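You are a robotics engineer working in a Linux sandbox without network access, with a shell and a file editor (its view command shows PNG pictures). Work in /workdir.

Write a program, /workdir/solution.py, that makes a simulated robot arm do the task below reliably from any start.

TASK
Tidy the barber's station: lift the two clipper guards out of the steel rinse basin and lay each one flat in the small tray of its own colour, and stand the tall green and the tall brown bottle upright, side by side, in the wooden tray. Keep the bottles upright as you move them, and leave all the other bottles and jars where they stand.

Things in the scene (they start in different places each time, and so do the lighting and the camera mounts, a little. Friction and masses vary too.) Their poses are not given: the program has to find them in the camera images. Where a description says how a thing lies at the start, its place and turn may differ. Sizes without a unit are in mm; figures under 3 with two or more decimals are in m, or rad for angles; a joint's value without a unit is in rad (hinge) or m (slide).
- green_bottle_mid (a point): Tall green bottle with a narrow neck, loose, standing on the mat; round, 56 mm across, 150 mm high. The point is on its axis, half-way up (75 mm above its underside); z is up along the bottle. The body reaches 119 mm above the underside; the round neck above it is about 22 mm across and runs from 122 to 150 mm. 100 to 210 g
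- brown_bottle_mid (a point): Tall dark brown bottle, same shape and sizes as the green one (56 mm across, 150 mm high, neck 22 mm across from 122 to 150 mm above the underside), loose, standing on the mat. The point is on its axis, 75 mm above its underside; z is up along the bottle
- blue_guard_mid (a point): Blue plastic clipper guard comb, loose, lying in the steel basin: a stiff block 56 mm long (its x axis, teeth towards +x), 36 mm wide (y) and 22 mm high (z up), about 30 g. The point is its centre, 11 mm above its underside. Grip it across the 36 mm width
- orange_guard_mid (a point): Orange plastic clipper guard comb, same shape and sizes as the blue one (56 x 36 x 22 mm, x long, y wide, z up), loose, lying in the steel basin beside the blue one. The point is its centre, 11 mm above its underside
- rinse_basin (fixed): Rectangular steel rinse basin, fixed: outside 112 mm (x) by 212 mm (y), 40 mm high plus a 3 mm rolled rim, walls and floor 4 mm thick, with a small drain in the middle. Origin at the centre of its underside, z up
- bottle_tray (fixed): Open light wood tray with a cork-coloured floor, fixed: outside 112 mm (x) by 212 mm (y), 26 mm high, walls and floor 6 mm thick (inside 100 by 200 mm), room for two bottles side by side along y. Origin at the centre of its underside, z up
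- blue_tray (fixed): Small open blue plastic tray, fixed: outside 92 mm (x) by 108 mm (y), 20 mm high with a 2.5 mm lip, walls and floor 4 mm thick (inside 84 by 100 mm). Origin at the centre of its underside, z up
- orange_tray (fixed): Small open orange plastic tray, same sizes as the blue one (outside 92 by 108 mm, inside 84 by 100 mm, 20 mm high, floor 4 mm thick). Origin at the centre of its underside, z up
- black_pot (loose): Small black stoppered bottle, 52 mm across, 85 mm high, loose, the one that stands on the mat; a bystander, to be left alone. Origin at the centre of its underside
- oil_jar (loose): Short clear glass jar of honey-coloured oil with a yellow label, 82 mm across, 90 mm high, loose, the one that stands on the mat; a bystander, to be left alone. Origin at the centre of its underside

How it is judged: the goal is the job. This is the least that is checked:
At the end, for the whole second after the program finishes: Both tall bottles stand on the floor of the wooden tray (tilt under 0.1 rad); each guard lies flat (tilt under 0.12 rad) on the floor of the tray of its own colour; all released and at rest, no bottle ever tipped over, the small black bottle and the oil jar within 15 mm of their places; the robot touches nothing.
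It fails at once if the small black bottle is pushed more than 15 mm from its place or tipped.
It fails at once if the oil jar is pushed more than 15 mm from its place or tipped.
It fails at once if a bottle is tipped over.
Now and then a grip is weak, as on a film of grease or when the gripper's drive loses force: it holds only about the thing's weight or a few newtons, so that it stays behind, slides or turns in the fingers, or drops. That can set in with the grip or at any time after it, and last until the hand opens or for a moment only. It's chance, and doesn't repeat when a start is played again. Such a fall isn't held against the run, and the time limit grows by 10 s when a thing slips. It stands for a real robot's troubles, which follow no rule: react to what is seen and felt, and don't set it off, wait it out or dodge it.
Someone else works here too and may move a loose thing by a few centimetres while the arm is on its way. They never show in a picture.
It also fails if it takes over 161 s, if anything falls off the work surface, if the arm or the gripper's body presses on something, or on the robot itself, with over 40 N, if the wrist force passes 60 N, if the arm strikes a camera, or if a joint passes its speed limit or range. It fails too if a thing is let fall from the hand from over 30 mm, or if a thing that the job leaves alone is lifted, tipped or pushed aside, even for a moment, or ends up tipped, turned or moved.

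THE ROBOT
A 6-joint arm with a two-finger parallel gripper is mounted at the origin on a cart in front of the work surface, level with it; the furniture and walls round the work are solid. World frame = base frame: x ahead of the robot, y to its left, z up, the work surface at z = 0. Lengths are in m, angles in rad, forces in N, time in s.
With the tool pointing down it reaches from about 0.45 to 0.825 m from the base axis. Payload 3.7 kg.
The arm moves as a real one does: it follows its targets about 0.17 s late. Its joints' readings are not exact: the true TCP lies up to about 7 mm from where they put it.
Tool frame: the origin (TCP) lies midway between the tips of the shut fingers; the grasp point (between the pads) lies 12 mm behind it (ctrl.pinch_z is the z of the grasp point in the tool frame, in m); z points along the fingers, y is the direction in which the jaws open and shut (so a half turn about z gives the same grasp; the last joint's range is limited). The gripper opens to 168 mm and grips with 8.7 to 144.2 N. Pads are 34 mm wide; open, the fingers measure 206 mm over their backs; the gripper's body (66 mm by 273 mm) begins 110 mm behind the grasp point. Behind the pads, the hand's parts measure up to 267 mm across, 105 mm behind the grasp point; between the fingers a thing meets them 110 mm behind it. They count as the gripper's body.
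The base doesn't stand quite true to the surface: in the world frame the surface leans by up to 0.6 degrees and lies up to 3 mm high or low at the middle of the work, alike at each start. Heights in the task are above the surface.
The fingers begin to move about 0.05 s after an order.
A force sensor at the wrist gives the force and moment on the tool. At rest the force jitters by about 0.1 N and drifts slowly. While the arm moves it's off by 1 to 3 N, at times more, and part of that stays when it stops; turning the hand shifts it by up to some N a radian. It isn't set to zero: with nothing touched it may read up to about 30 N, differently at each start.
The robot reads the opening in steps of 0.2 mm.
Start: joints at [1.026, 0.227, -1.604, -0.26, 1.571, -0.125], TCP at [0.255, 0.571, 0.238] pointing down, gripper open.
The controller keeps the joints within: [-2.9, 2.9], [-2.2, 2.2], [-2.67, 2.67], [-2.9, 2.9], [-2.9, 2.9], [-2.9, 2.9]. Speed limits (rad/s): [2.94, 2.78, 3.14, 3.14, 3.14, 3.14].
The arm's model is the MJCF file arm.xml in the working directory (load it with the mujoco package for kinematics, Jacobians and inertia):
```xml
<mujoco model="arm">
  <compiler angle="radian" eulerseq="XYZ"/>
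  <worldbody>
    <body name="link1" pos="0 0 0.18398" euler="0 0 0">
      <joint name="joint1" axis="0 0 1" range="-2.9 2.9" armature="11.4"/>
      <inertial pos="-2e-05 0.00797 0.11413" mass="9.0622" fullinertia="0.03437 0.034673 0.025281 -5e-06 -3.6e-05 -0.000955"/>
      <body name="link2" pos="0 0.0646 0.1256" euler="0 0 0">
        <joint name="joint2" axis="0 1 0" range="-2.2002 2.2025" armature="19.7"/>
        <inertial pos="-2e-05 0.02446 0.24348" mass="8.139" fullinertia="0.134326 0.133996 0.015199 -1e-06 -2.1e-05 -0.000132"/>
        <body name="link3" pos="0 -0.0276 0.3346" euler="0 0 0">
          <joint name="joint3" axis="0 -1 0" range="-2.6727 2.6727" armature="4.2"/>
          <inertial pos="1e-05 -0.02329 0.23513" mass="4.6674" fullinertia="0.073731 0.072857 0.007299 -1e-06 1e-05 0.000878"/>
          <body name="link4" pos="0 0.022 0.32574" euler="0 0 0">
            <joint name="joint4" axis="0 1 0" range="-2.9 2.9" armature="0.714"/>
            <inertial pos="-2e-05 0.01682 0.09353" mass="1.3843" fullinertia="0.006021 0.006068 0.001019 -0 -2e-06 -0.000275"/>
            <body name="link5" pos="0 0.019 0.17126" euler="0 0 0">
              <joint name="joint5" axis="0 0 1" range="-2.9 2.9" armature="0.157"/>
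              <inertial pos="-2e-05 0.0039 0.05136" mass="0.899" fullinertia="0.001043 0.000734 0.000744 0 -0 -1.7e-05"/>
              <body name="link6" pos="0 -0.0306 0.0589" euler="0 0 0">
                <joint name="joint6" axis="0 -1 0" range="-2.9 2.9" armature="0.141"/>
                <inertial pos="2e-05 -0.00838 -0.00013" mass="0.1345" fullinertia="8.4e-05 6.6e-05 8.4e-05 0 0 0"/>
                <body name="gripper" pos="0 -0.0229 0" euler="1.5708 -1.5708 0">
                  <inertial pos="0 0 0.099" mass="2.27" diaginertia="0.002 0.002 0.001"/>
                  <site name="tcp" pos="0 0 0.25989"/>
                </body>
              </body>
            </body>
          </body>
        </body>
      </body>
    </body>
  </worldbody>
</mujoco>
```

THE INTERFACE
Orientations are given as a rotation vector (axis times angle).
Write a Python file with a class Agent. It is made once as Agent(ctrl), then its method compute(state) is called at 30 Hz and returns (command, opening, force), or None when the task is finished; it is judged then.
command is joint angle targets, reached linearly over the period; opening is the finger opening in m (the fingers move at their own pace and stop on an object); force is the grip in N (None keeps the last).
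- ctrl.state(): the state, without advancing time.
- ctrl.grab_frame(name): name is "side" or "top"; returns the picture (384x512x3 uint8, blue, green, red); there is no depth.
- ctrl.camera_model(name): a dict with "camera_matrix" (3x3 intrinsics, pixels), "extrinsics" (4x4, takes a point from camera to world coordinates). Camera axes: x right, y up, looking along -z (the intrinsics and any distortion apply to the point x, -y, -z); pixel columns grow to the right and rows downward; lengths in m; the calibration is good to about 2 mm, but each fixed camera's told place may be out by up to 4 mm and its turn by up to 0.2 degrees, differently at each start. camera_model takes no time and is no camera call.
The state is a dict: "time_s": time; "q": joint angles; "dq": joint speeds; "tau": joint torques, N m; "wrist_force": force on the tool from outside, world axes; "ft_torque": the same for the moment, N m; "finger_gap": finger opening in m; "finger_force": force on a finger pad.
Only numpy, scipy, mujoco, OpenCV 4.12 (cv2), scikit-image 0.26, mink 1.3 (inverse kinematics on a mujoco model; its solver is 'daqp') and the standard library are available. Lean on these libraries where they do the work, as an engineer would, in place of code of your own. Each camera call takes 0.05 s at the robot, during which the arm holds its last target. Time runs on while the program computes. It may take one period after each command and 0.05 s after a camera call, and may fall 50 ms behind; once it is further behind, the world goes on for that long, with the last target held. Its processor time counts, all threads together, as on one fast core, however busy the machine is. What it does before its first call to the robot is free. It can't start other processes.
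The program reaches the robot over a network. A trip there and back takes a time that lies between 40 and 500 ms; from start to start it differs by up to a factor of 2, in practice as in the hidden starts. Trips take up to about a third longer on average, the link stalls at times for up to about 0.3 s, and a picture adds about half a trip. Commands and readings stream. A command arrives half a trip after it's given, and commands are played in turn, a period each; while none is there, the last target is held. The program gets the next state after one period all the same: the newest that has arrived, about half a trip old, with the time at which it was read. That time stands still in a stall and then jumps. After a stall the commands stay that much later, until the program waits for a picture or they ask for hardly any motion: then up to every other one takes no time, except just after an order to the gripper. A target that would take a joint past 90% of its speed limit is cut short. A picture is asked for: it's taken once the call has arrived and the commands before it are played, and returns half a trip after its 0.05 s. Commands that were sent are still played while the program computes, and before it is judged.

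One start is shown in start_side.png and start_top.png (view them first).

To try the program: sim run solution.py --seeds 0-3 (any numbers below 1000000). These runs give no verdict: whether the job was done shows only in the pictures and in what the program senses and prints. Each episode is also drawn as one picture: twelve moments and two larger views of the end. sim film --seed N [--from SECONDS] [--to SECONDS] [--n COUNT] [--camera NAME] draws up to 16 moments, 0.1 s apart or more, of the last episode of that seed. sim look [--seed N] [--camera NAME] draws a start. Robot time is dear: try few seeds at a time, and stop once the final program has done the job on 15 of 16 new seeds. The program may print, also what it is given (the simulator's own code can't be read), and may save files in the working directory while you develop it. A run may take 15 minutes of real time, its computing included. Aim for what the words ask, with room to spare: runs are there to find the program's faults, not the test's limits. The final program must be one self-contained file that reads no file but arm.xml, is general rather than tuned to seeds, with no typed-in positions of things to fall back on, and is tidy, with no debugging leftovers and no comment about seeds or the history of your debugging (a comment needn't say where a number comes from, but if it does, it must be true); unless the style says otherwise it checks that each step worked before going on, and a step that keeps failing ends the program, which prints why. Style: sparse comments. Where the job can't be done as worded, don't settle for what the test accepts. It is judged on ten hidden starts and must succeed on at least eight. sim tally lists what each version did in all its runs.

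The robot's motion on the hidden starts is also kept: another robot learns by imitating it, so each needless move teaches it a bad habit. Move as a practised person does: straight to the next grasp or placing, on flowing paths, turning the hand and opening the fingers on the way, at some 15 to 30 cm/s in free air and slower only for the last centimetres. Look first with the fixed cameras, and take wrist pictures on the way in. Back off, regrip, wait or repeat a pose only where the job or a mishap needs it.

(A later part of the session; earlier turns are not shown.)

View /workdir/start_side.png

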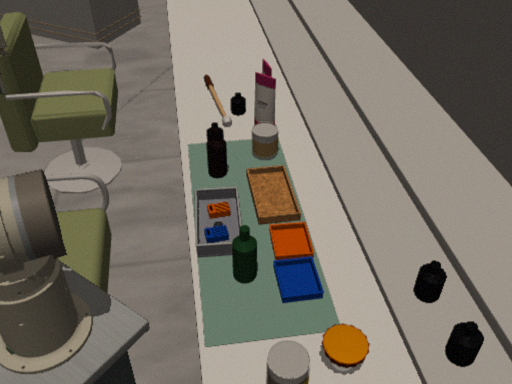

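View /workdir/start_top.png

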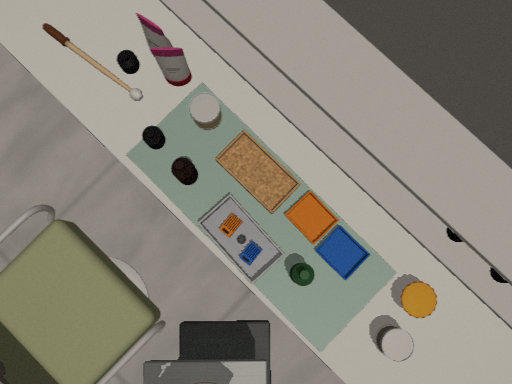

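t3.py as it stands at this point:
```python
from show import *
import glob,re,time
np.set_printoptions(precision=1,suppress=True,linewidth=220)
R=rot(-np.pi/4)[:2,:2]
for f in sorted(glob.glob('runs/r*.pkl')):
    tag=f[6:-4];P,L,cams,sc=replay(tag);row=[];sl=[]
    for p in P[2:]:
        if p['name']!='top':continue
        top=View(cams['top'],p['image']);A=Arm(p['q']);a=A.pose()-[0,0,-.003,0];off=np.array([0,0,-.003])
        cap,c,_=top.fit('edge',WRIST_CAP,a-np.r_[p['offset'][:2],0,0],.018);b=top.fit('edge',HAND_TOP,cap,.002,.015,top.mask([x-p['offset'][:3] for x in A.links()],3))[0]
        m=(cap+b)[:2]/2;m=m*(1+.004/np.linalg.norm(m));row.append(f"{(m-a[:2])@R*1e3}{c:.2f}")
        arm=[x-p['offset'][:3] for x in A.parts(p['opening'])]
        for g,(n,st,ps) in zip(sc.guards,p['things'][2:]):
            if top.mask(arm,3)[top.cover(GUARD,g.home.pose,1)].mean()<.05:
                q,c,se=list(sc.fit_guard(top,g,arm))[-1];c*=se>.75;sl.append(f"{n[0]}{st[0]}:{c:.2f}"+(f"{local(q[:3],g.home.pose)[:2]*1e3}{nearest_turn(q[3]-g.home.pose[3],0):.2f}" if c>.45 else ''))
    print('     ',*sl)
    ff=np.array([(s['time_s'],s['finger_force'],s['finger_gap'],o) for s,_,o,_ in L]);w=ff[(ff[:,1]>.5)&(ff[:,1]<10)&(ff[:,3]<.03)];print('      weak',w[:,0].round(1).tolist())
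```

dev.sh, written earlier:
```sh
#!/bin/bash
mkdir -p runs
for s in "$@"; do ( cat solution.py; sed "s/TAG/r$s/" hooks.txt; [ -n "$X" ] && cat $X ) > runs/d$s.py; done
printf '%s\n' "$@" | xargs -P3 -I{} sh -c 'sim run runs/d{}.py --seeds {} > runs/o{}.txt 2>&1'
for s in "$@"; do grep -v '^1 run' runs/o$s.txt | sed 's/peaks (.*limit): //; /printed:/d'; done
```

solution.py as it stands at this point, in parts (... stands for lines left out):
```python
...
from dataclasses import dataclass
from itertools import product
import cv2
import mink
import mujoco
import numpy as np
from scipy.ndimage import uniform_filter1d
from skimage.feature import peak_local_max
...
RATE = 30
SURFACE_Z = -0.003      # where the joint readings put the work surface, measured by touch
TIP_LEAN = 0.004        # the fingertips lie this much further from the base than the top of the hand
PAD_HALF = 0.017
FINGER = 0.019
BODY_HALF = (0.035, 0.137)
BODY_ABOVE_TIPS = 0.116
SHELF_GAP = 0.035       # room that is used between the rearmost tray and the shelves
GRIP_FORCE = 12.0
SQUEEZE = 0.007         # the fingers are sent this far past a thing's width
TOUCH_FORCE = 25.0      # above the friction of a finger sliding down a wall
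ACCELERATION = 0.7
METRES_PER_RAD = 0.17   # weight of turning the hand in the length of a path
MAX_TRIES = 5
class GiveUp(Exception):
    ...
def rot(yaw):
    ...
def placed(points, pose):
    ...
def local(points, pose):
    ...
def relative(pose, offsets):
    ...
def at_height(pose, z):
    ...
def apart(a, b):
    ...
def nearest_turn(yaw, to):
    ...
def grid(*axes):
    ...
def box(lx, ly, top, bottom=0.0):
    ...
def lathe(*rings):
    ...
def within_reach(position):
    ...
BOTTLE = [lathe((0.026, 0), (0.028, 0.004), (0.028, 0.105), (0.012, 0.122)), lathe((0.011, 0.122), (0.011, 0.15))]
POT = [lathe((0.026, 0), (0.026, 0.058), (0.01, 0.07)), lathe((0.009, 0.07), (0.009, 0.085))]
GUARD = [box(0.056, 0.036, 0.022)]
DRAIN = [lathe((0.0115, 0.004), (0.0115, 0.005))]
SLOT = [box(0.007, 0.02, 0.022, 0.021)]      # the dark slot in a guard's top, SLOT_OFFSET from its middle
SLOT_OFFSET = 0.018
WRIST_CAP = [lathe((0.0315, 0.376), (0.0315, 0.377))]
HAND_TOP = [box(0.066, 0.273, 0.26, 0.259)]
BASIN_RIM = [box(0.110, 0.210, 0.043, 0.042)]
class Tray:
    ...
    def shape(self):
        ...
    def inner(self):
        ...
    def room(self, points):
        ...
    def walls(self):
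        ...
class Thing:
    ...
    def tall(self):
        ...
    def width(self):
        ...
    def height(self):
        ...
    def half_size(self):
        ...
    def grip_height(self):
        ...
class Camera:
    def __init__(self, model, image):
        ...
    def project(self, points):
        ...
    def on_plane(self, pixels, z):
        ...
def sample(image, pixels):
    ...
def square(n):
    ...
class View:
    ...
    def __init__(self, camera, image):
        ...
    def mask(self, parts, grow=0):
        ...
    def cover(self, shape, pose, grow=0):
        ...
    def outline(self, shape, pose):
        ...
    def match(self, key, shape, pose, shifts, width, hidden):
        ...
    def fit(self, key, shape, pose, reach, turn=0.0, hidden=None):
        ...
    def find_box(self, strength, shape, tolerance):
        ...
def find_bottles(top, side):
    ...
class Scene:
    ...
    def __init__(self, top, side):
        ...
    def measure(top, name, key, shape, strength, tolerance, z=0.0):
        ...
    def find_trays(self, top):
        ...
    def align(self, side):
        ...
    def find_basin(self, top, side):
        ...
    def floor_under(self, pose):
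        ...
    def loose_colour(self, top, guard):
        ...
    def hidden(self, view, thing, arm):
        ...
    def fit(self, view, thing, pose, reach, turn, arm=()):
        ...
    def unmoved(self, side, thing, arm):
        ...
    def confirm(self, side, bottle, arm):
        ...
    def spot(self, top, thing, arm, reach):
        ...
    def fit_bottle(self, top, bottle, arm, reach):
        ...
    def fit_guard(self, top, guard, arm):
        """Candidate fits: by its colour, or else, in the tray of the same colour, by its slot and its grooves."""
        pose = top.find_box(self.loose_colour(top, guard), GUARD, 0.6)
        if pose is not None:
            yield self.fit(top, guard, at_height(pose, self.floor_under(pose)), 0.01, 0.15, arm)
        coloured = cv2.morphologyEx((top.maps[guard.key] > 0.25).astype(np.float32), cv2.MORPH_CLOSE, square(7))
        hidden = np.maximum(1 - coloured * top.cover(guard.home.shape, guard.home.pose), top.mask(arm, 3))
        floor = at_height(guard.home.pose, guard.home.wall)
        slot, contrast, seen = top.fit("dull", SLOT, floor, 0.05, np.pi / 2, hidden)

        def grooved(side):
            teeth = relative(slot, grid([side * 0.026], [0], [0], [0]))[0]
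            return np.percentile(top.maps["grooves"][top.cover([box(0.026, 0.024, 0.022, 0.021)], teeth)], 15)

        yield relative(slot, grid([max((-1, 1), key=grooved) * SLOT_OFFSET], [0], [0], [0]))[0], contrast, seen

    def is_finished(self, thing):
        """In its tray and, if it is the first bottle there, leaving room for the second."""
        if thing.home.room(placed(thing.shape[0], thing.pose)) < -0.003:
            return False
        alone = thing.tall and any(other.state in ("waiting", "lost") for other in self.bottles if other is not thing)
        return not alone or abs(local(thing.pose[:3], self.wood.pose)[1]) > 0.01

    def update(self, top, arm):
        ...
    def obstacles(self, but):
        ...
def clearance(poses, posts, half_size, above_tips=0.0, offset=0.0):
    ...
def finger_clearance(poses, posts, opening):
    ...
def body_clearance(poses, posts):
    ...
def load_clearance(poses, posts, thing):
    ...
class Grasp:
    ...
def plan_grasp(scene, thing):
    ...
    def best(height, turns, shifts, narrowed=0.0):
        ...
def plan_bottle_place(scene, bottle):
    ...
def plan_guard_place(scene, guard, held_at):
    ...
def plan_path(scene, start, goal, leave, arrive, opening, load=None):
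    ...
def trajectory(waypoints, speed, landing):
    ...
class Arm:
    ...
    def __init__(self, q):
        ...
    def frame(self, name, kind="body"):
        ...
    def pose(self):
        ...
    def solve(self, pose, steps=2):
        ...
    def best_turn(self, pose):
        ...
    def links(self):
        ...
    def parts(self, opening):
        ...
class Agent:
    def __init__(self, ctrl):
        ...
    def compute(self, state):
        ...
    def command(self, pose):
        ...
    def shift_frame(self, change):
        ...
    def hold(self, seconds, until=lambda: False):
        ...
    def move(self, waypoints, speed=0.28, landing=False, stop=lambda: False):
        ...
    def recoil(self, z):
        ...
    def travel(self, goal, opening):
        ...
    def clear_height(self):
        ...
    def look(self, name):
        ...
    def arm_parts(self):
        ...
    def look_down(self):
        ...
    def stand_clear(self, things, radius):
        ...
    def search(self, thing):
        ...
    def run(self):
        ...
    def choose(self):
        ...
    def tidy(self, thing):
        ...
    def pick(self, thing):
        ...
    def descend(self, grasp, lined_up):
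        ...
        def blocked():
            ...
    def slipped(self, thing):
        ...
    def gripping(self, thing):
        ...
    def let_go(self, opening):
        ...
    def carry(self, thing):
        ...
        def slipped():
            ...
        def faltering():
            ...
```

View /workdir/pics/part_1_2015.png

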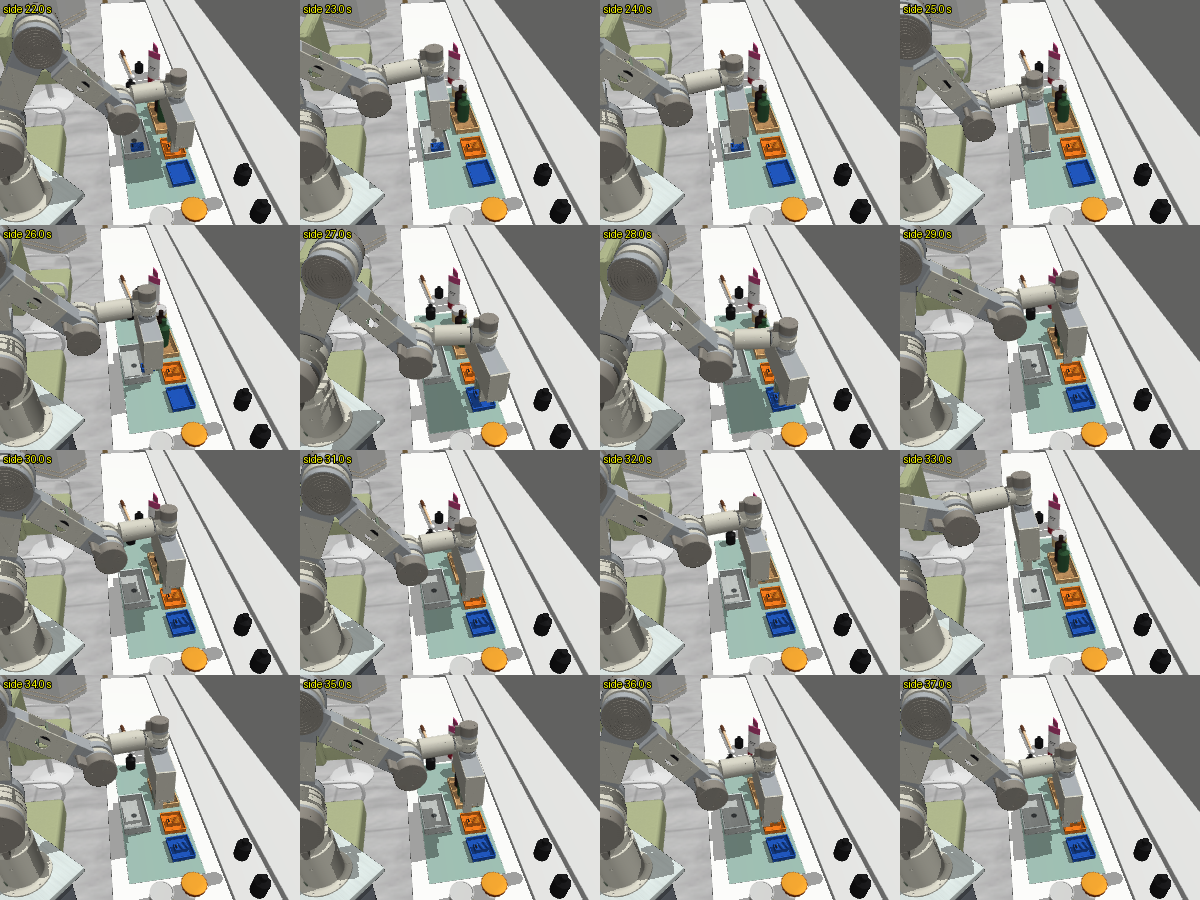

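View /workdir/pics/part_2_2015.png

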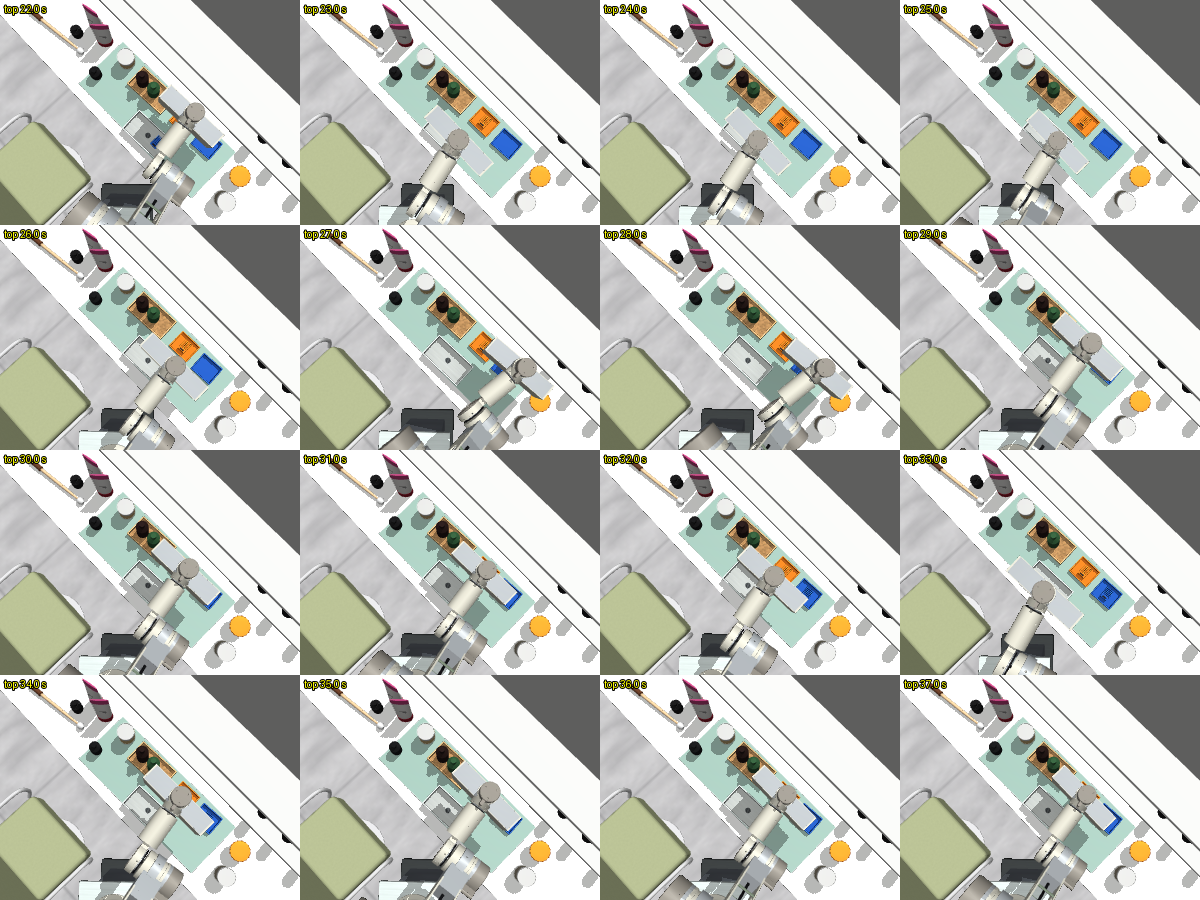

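```bash
cd /workdir; python - <<'E'
s=open('solution.py').read()
a=s.index("        def grooved(side):");b=s.index("    def is_finished(")
s=s[:a]+'''        def plausibility(pose):
            grooves = np.percentile(top.maps["grooves"][top.cover([box(0.026, 0.024, 0.022, 0.021)], pose)], 15)
            as_left = guard.state in ("placed", "done") and apart(pose, guard.pose) < 0.012
            return coloured[top.cover(GUARD, pose)].mean() + 0.1 * grooves + as_left

        either_side = relative(slot, grid((-SLOT_OFFSET, SLOT_OFFSET), [0], [0], [0]))
        yield max(either_side, key=plausibility), contrast, seen

'''+s[b:]
s=s.replace("in the tray of the same colour, by its slot and its grooves.","in the tray of the same colour, by its slot.")
open('solution.py','w').write(s)
E
./dev.sh 2015 | cut -c1-170; python t3.py | grep -v weak | tr -d '\n' | grep -oE '[bo][wpdl]:0\.[5-9][0-9]\[[^]]*\]' | tr '\n' ' '
```

```text
seed 2015: ran (34.58 s, 0.62 s of it while the program computed)
  {'wrist_N': 5.95, 'joint_speed': 0.33}
    4.0 hand [-2.4 -7. ] [] dar0.92/1.0 blu0.89/1.0 edg0.68/1.0 edg0.75/0.6
    10.2 hand [-6.3 -4.5] [('left b', 'done', [0.3, 0.3])] dar0.90/1.0 ora0.92/1.0 edg0.74/1.0 edg0.73/0.7
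    grasp orange guard 0.05 0.0 wall [7.]
    16.7 hand [-5.2 -7. ] [('right ', 'done', [-1.1, 1.2])] dar0.85/0.9 dar0.89/0.9 edg0.65/1.0 edg0.40/0.7
    grasp blue guard 0.048 0.0 wall [6.3]
    22.8 hand [-6.3 -5.2] [('orange', 'done', [-1.8, 0.6])] dar0.85/0.9 dar0.89/0.9 dul0.82/1.0 edg0.61/1.0 edg0.42/0.7
    WEAK 25.38 3.4 0.031
    The blue guard slipped
    26.4 hand [-5.7 -5.2] [] dar0.85/0.9 dar0.89/0.9 dul0.83/1.0 edg0.59/1.0 edg0.42/0.7
    32.8 hand [-5.2 -4.5] [('blue g', 'done', [-5.0, -0.2])] dar0.85/0.9 dar0.89/0.9 dul0.82/1.0 dul0.83/1.0 edg0.80/1.0 edg0.62/0.6
    Done at 32.8 s
seed 2015 drawn, picture: /workdir/pics/film_112_2015.png
ol:0.71[-17.1  -1.5] ol:0.76[-16.7  -1. ] op:0.86[-10.7  -1.9] od:0.84[-10.2  -6.4] od:0.88[-10.7  -2.6] bp:0.86[-1.7 -2.2] od:0.85[-10.5  -2.8] bp:0.72[-0.4 -3.4] op:0.77[-0.8 -2.5] bp:0.72[-0.7 -0.1] bd:0.74[-0.7 -1.6] bd:0.73[-0.7 -1.6] bd:0.74[-1.  -1.8] bd:0.73[-1.1 -1.5] bd:0.73[-0.7 -1.4] bd:0.73[-1.  -1.8] bd:0.70[-0.7 -0.1] bd:0.73[-0.7 -0.1] bp:0.83[-1.2 -2.5] op:0.82[5.2 0.7] bw:0.81[-1.2 -2. ] ol:0.83[5.1 0.1] op:0.78[-1.8 -0.1] bp:0.86[-0.5 -3. ] od:0.78[-1.8 -0.7] op:0.82[-1.8  0.6] od:0.83[-1.5  0.9] bp:0.82[-5.  -0.2] od:0.83[-1.8  0.6] bp:0.83[-0.3 -2.6] bd:0.83[-0.1 -2.3] op:0.88[-0.1 -1. ] bp:0.88[-2.5 -1.4] bd:0.88[-2.5 -1.6] op:0.85[-1.1 -1.6] bp:0.73[-0.8 -3.2] bd:0.79[-1.4 -1.6] op:0.85[-1.6 -1.1] op:0.92[-1.5 -1.3] bp:0.88[-2.7 -3. ] od:0.93[-1.8 -1.7] bp:0.83[-0.3 -3.6] bd:0.83[ 0.  -3.9] op:0.88[-0.4 -0.5] bp:0.89[-7.4 -3.1] bd:0.91[-7.5 -3.4] op:0.88[-1.6 -1.1] bl:0.90[-7.6 -2.9] od:0.88[-1.9 -1.3] bl:0.89[-7.6 -3.3] od:0.89[-1.9 -2.1]
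```

```bash
cd /workdir; sed -i 's/thing.pose)) < -0.003:/thing.pose)) < (-0.003 if thing.tall else 0.001):/' solution.py; grep -n "else 0.001" solution.py; awk 'length>120' solution.py; md5sum solution.py; (sim run solution.py --seeds 3000-3007; sim run solution.py --seeds 3008-3015) | sed 's/peaks (.*limit): //; /printed:/d; /drawn/d'; python - <<'E'
import cv2,glob,numpy as np
for n,(x0,x1,y0,y1) in (('a',(130,470,740,1080)),('b',(760,1100,760,1100))):
    o=[]
    for s in range(3000,3016):
        im=cv2.imread(glob.glob(f'pics/film_*_{s}.png')[0])[y0:y1,x0:x1];im=cv2.resize(im,None,fx=1.3,fy=1.3,interpolation=cv2.INTER_CUBIC);cv2.putText(im,str(s),(360,25),0,.8,(0,0,255),2);o.append(im)
    cv2.imwrite(n+'.png',np.vstack([np.hstack(o[i:i+4]) for i in range(0,16,4)]))
E
```

View /workdir/a.png

View /workdir/b.png

```text
455:        if thing.home.room(placed(thing.shape[0], thing.pose)) < (-0.003 if thing.tall else 0.001):
097fd140a3b7da0078e990d39ca91cf9  solution.py
seed 3000: ran (30.7 s, 0.17 s of it while the program computed)
  {'wrist_N': 7.56, 'joint_speed': 0.32}
    Done at 29.1 s
seed 3001: ran (30.82 s, 0.16 s of it while the program computed)
  {'wrist_N': 4.2, 'joint_speed': 0.32}
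    Done at 29.2 s
seed 3002: ran (34.16 s, 0.3 s of it while the program computed)
  {'wrist_N': 5.07, 'joint_speed': 0.34}
    The right bottle slipped
    Done at 32.5 s
seed 3003: ran (31.26 s, 0.2 s of it while the program computed)
  {'wrist_N': 6.04, 'joint_speed': 0.33}
    Done at 29.6 s
seed 3004: ran (30.22 s, 0.19 s of it while the program computed)
  {'wrist_N': 7.89, 'joint_speed': 0.31}
    Done at 28.6 s
seed 3005: ran (30.72 s, 0.17 s of it while the program computed)
  {'wrist_N': 8.01, 'joint_speed': 0.34}
    Done at 29.2 s
seed 3006: ran (42.53 s, 0.13 s of it while the program computed)
  {'wrist_N': 8.29, 'joint_speed': 0.32}
    The right bottle slipped
    The right bottle slipped
    The right bottle has moved
    Done at 40.9 s
seed 3007: ran (32.42 s, 0.22 s of it while the program computed)
  {'wrist_N': 5.18, 'joint_speed': 0.31}
    Done at 30.8 s
8 run
seed 3008: ran (34.7 s, 0.18 s of it while the program computed)
  {'wrist_N': 21.48, 'joint_speed': 0.35}
    The left bottle slipped
    Done at 33.0 s
seed 3009: ran (32.11 s, 0.16 s of it while the program computed)
  {'wrist_N': 7.54, 'joint_speed': 0.31}
    Done at 30.4 s
seed 3010: ran (32.21 s, 0.23 s of it while the program computed)
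  {'wrist_N': 6.51, 'joint_speed': 0.33}
    Done at 30.5 s
seed 3011: ran (30.68 s, 0.18 s of it while the program computed)
  {'wrist_N': 4.24, 'joint_speed': 0.34}
    Done at 29.1 s
seed 3012: ran (32.07 s, 0.33 s of it while the program computed)
  {'wrist_N': 5.79, 'joint_speed': 0.34}
    Done at 30.4 s
seed 3013: ran (33.22 s, 0.17 s of it while the program computed)
  {'wrist_N': 8.02, 'joint_speed': 0.34}
    Done at 31.4 s
seed 3014: ran (32.66 s, 0.25 s of it while the program computed)
  {'wrist_N': 4.66, 'joint_speed': 0.34}
    Done at 31.0 s
seed 3015: ran (39.11 s, 0.2 s of it while the program computed)
  {'wrist_N': 4.68, 'joint_speed': 0.32}
    The left bottle slipped
    The left bottle slipped
    Done at 37.4 s
8 run
```

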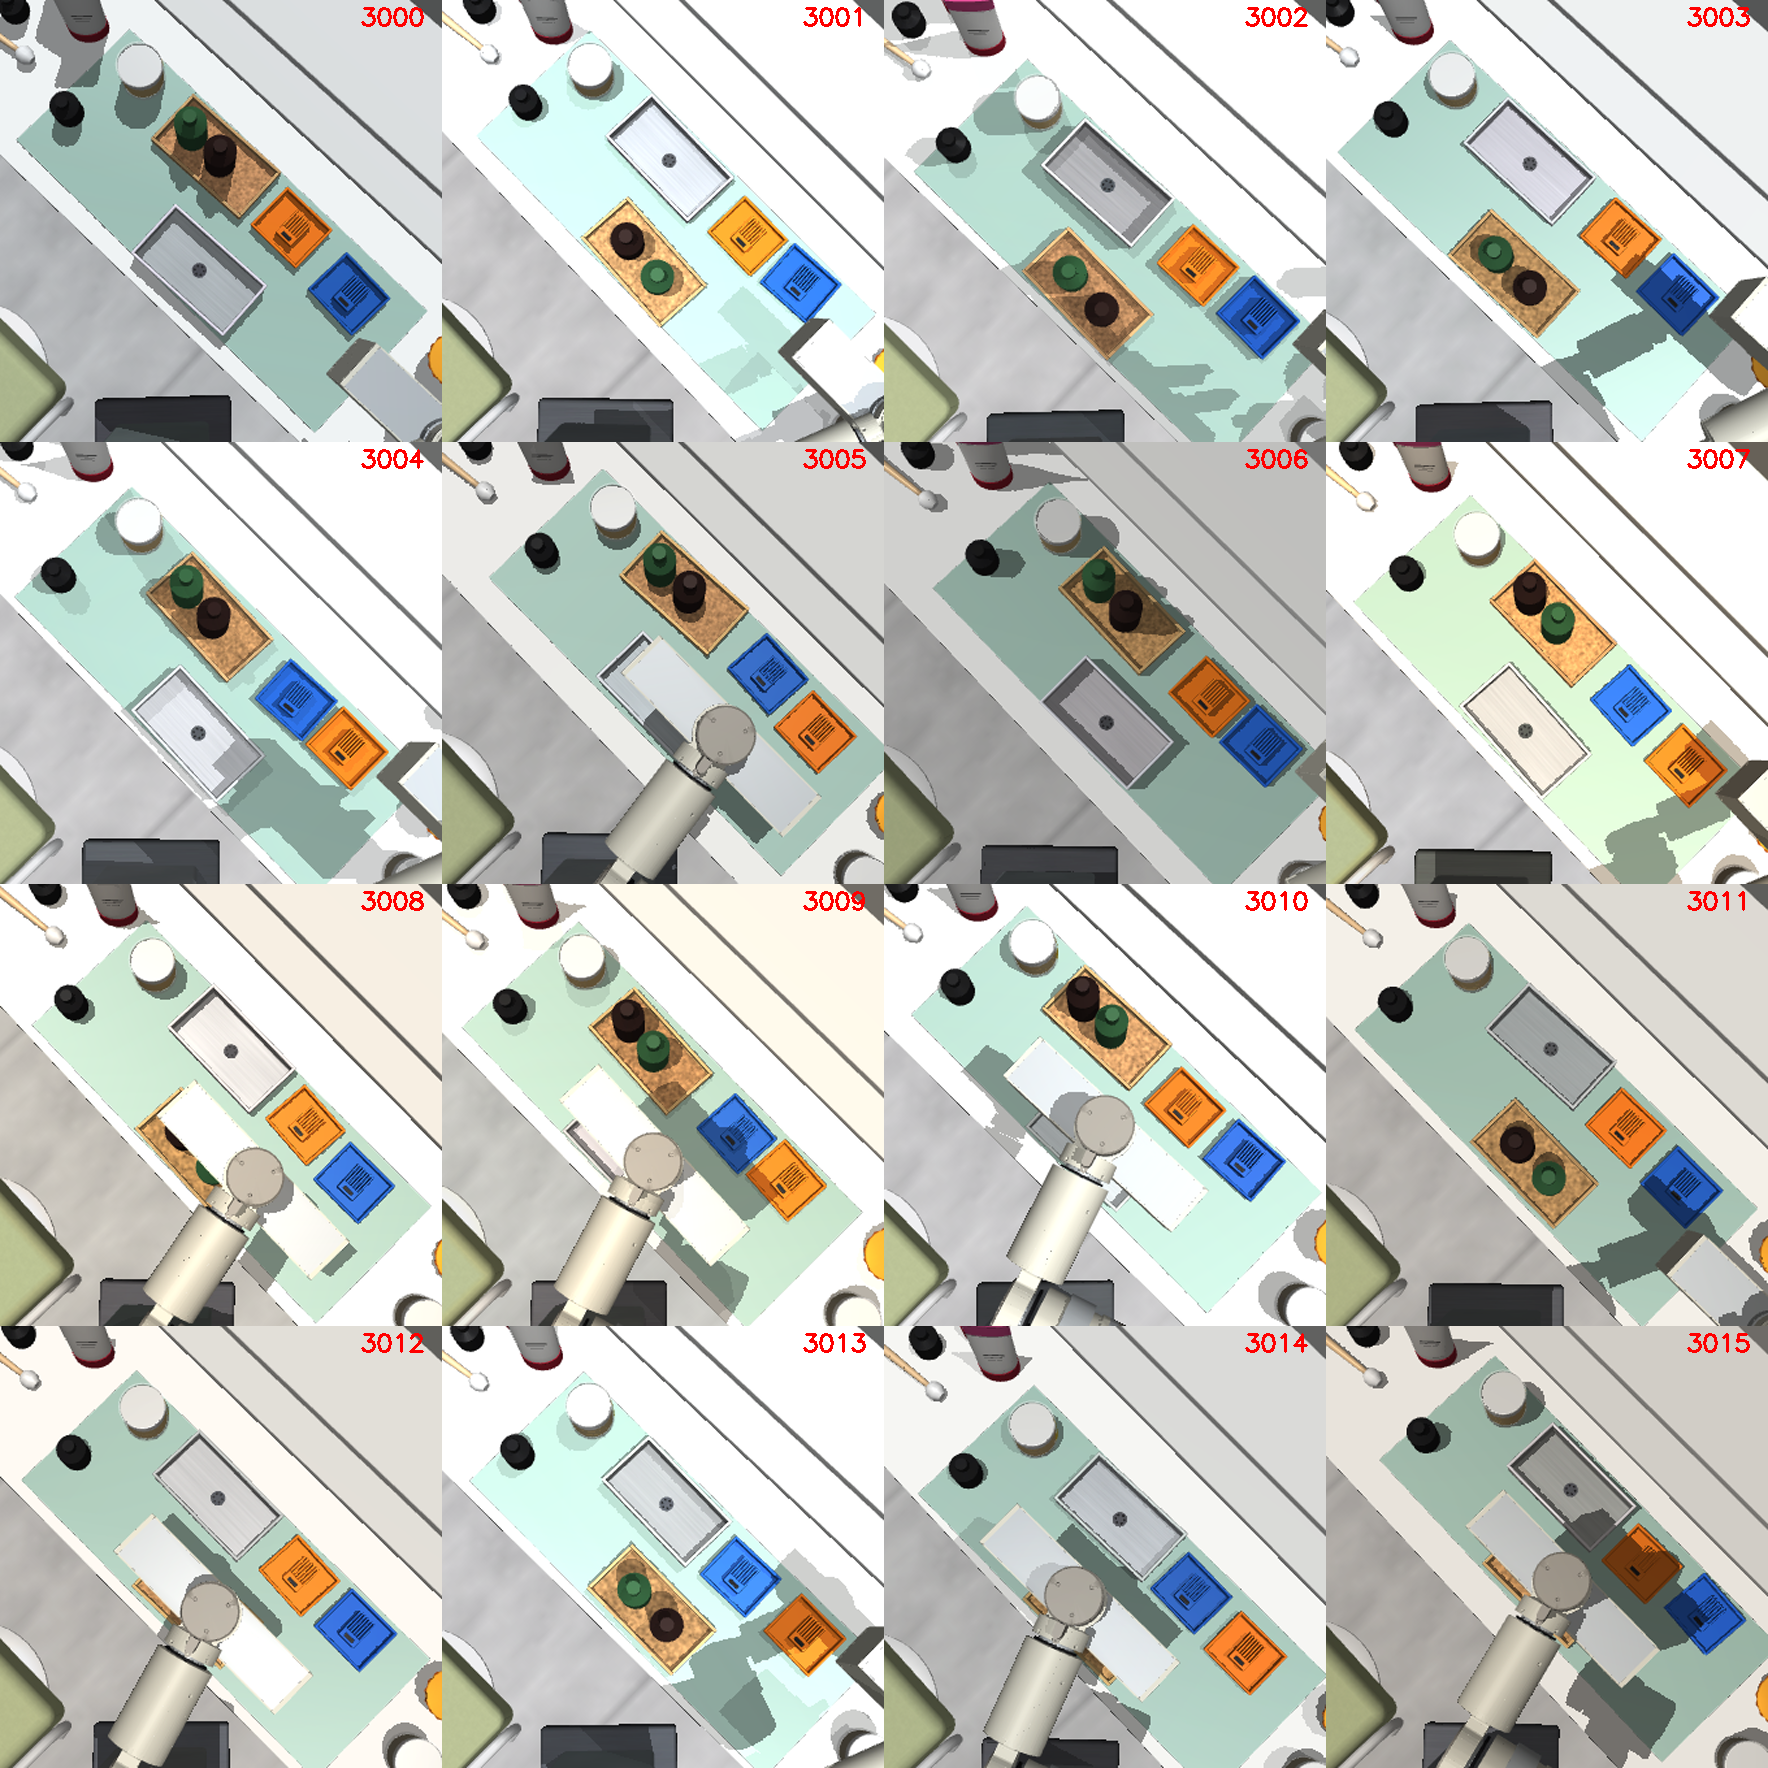

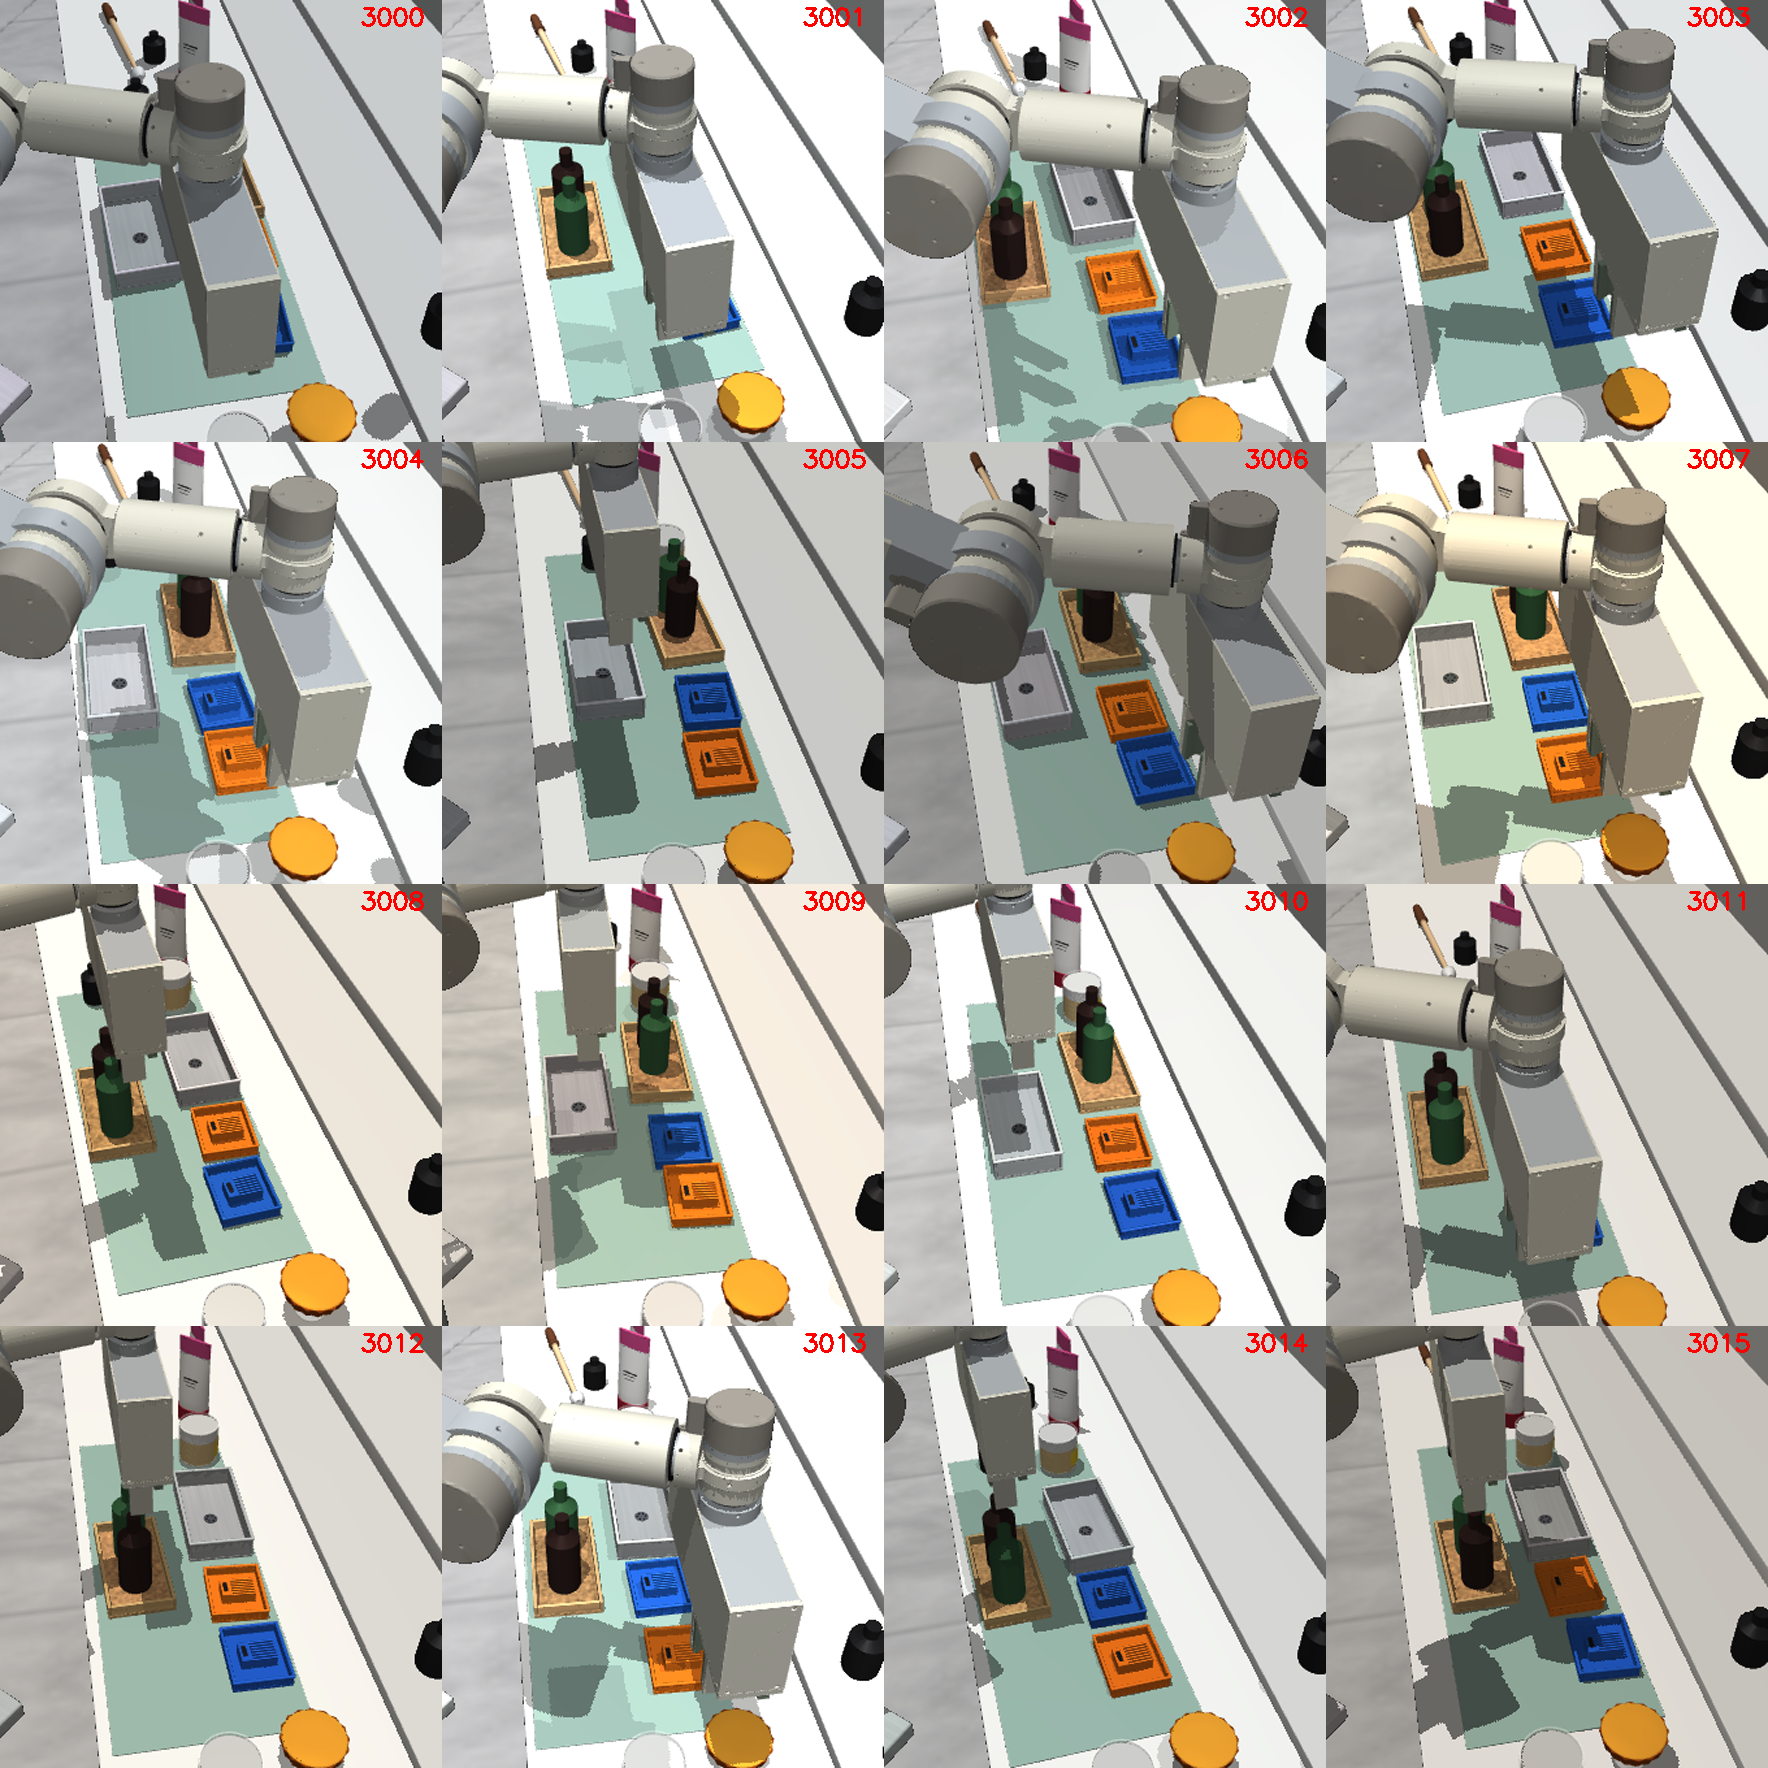

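```bash
cd /workdir; sim film --seed 3006 --from 12 --to 24 --n 16 --camera side; mv pics/part_*_3006.png pics/look3006.png; sim tally | tail -12 | cut -c1-220; sim tally | grep -ci stopped; mkdir -p dev; for f in *.py *.txt *.sh a.png b.png c.png *_all.png data runs; do [ $f != solution.py ] && mv $f dev/; done; rm -rf __pycache__; ls; md5sum solution.py; grep -n -i "seed\|debug\|pickle" solution.py
```

View /workdir/pics/look3006.png

```text
picture: /workdir/pics/part_3_3006.png
version 26, runs/d23.py: 1 runs, on seeds 23; peak wrist force 7 N, highest fall 0 mm, largest shift of a thing to be left alone 0 mm
version 27, runs/d22.py: 1 runs, on seeds 22; peak wrist force 8 N, highest fall 0 mm, largest shift of a thing to be left alone 0 mm
version 28, runs/d24.py: 1 runs, on seeds 24; peak wrist force 70 N, highest fall 0 mm, largest shift of a thing to be left alone 0 mm
version 29, probe.py: 41 runs, on seeds 100-139,1007; peak wrist force 0 N, highest fall 0 mm, largest shift of a thing to be left alone 0 mm
version 30, runs/d9.py: 1 runs, on seeds 9; peak wrist force 24 N, highest fall 0 mm, largest shift of a thing to be left alone 0 mm
version 31, runs/d117.py: 1 runs, on seeds 117; peak wrist force 23 N, highest fall 0 mm, largest shift of a thing to be left alone 0 mm
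version 32, runs/d103.py: 1 runs, on seeds 103; peak wrist force 5 N, highest fall 4 mm, largest shift of a thing to be left alone 0 mm
version 33, runs/d104.py: 1 runs, on seeds 104; peak wrist force 13 N, highest fall 8 mm, largest shift of a thing to be left alone 0 mm
version 34, solution.py: 8 runs, on seeds 1000-1007; peak wrist force 7 N, highest fall 1 mm, largest shift of a thing to be left alone 0 mm
version 35, solution.py: 17 runs, on seeds 1007,2000-2015; peak wrist force 8 N, highest fall 1 mm, largest shift of a thing to be left alone 0 mm
version 36, runs/d2015.py: 1 runs, on seeds 2015; peak wrist force 6 N, highest fall 0 mm, largest shift of a thing to be left alone 0 mm
version 37, solution.py as it stands: 16 runs, on seeds 3000-3015; peak wrist force 22 N, highest fall 1 mm, largest shift of a thing to be left alone 0 mm
0
arm.xml
dev
pics
solution.py
start_side.png
start_top.png
097fd140a3b7da0078e990d39ca91cf9  solution.py
```

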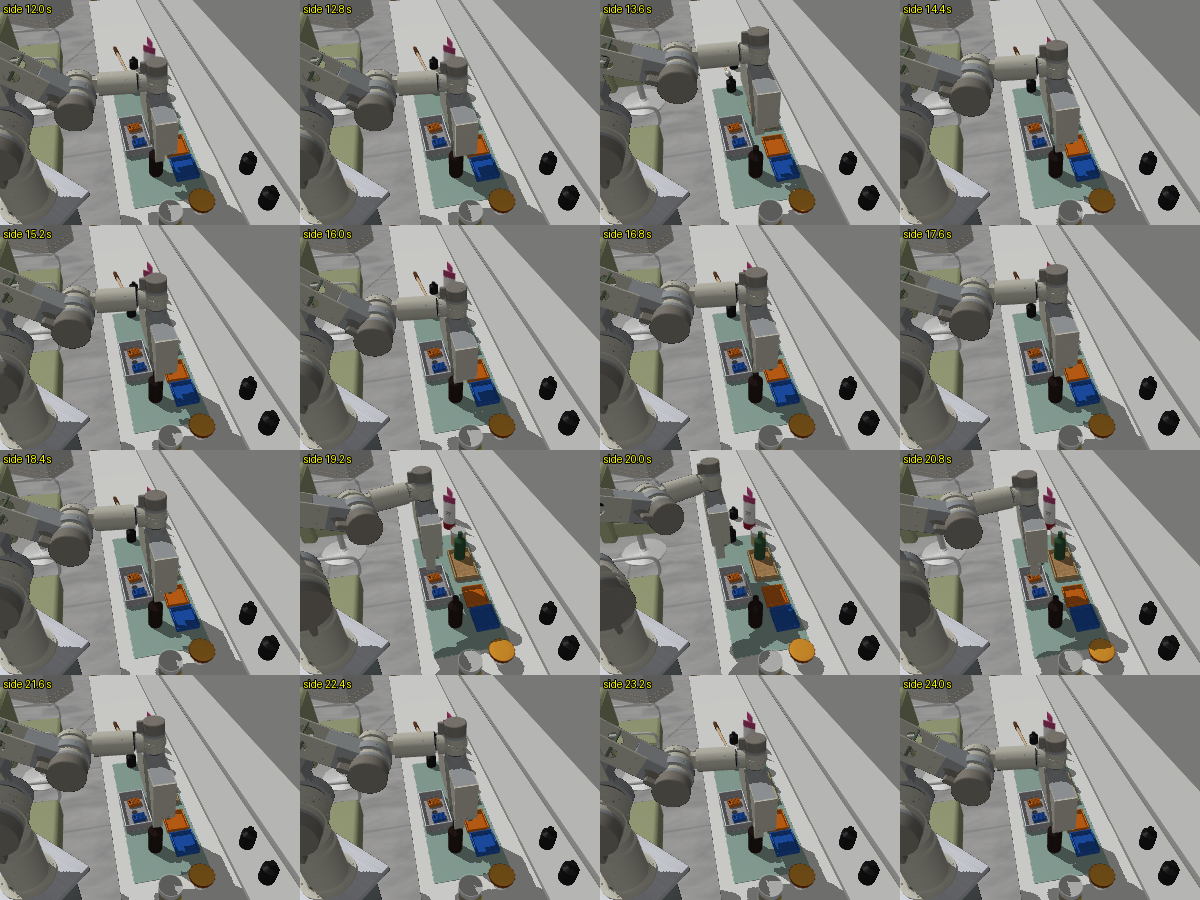

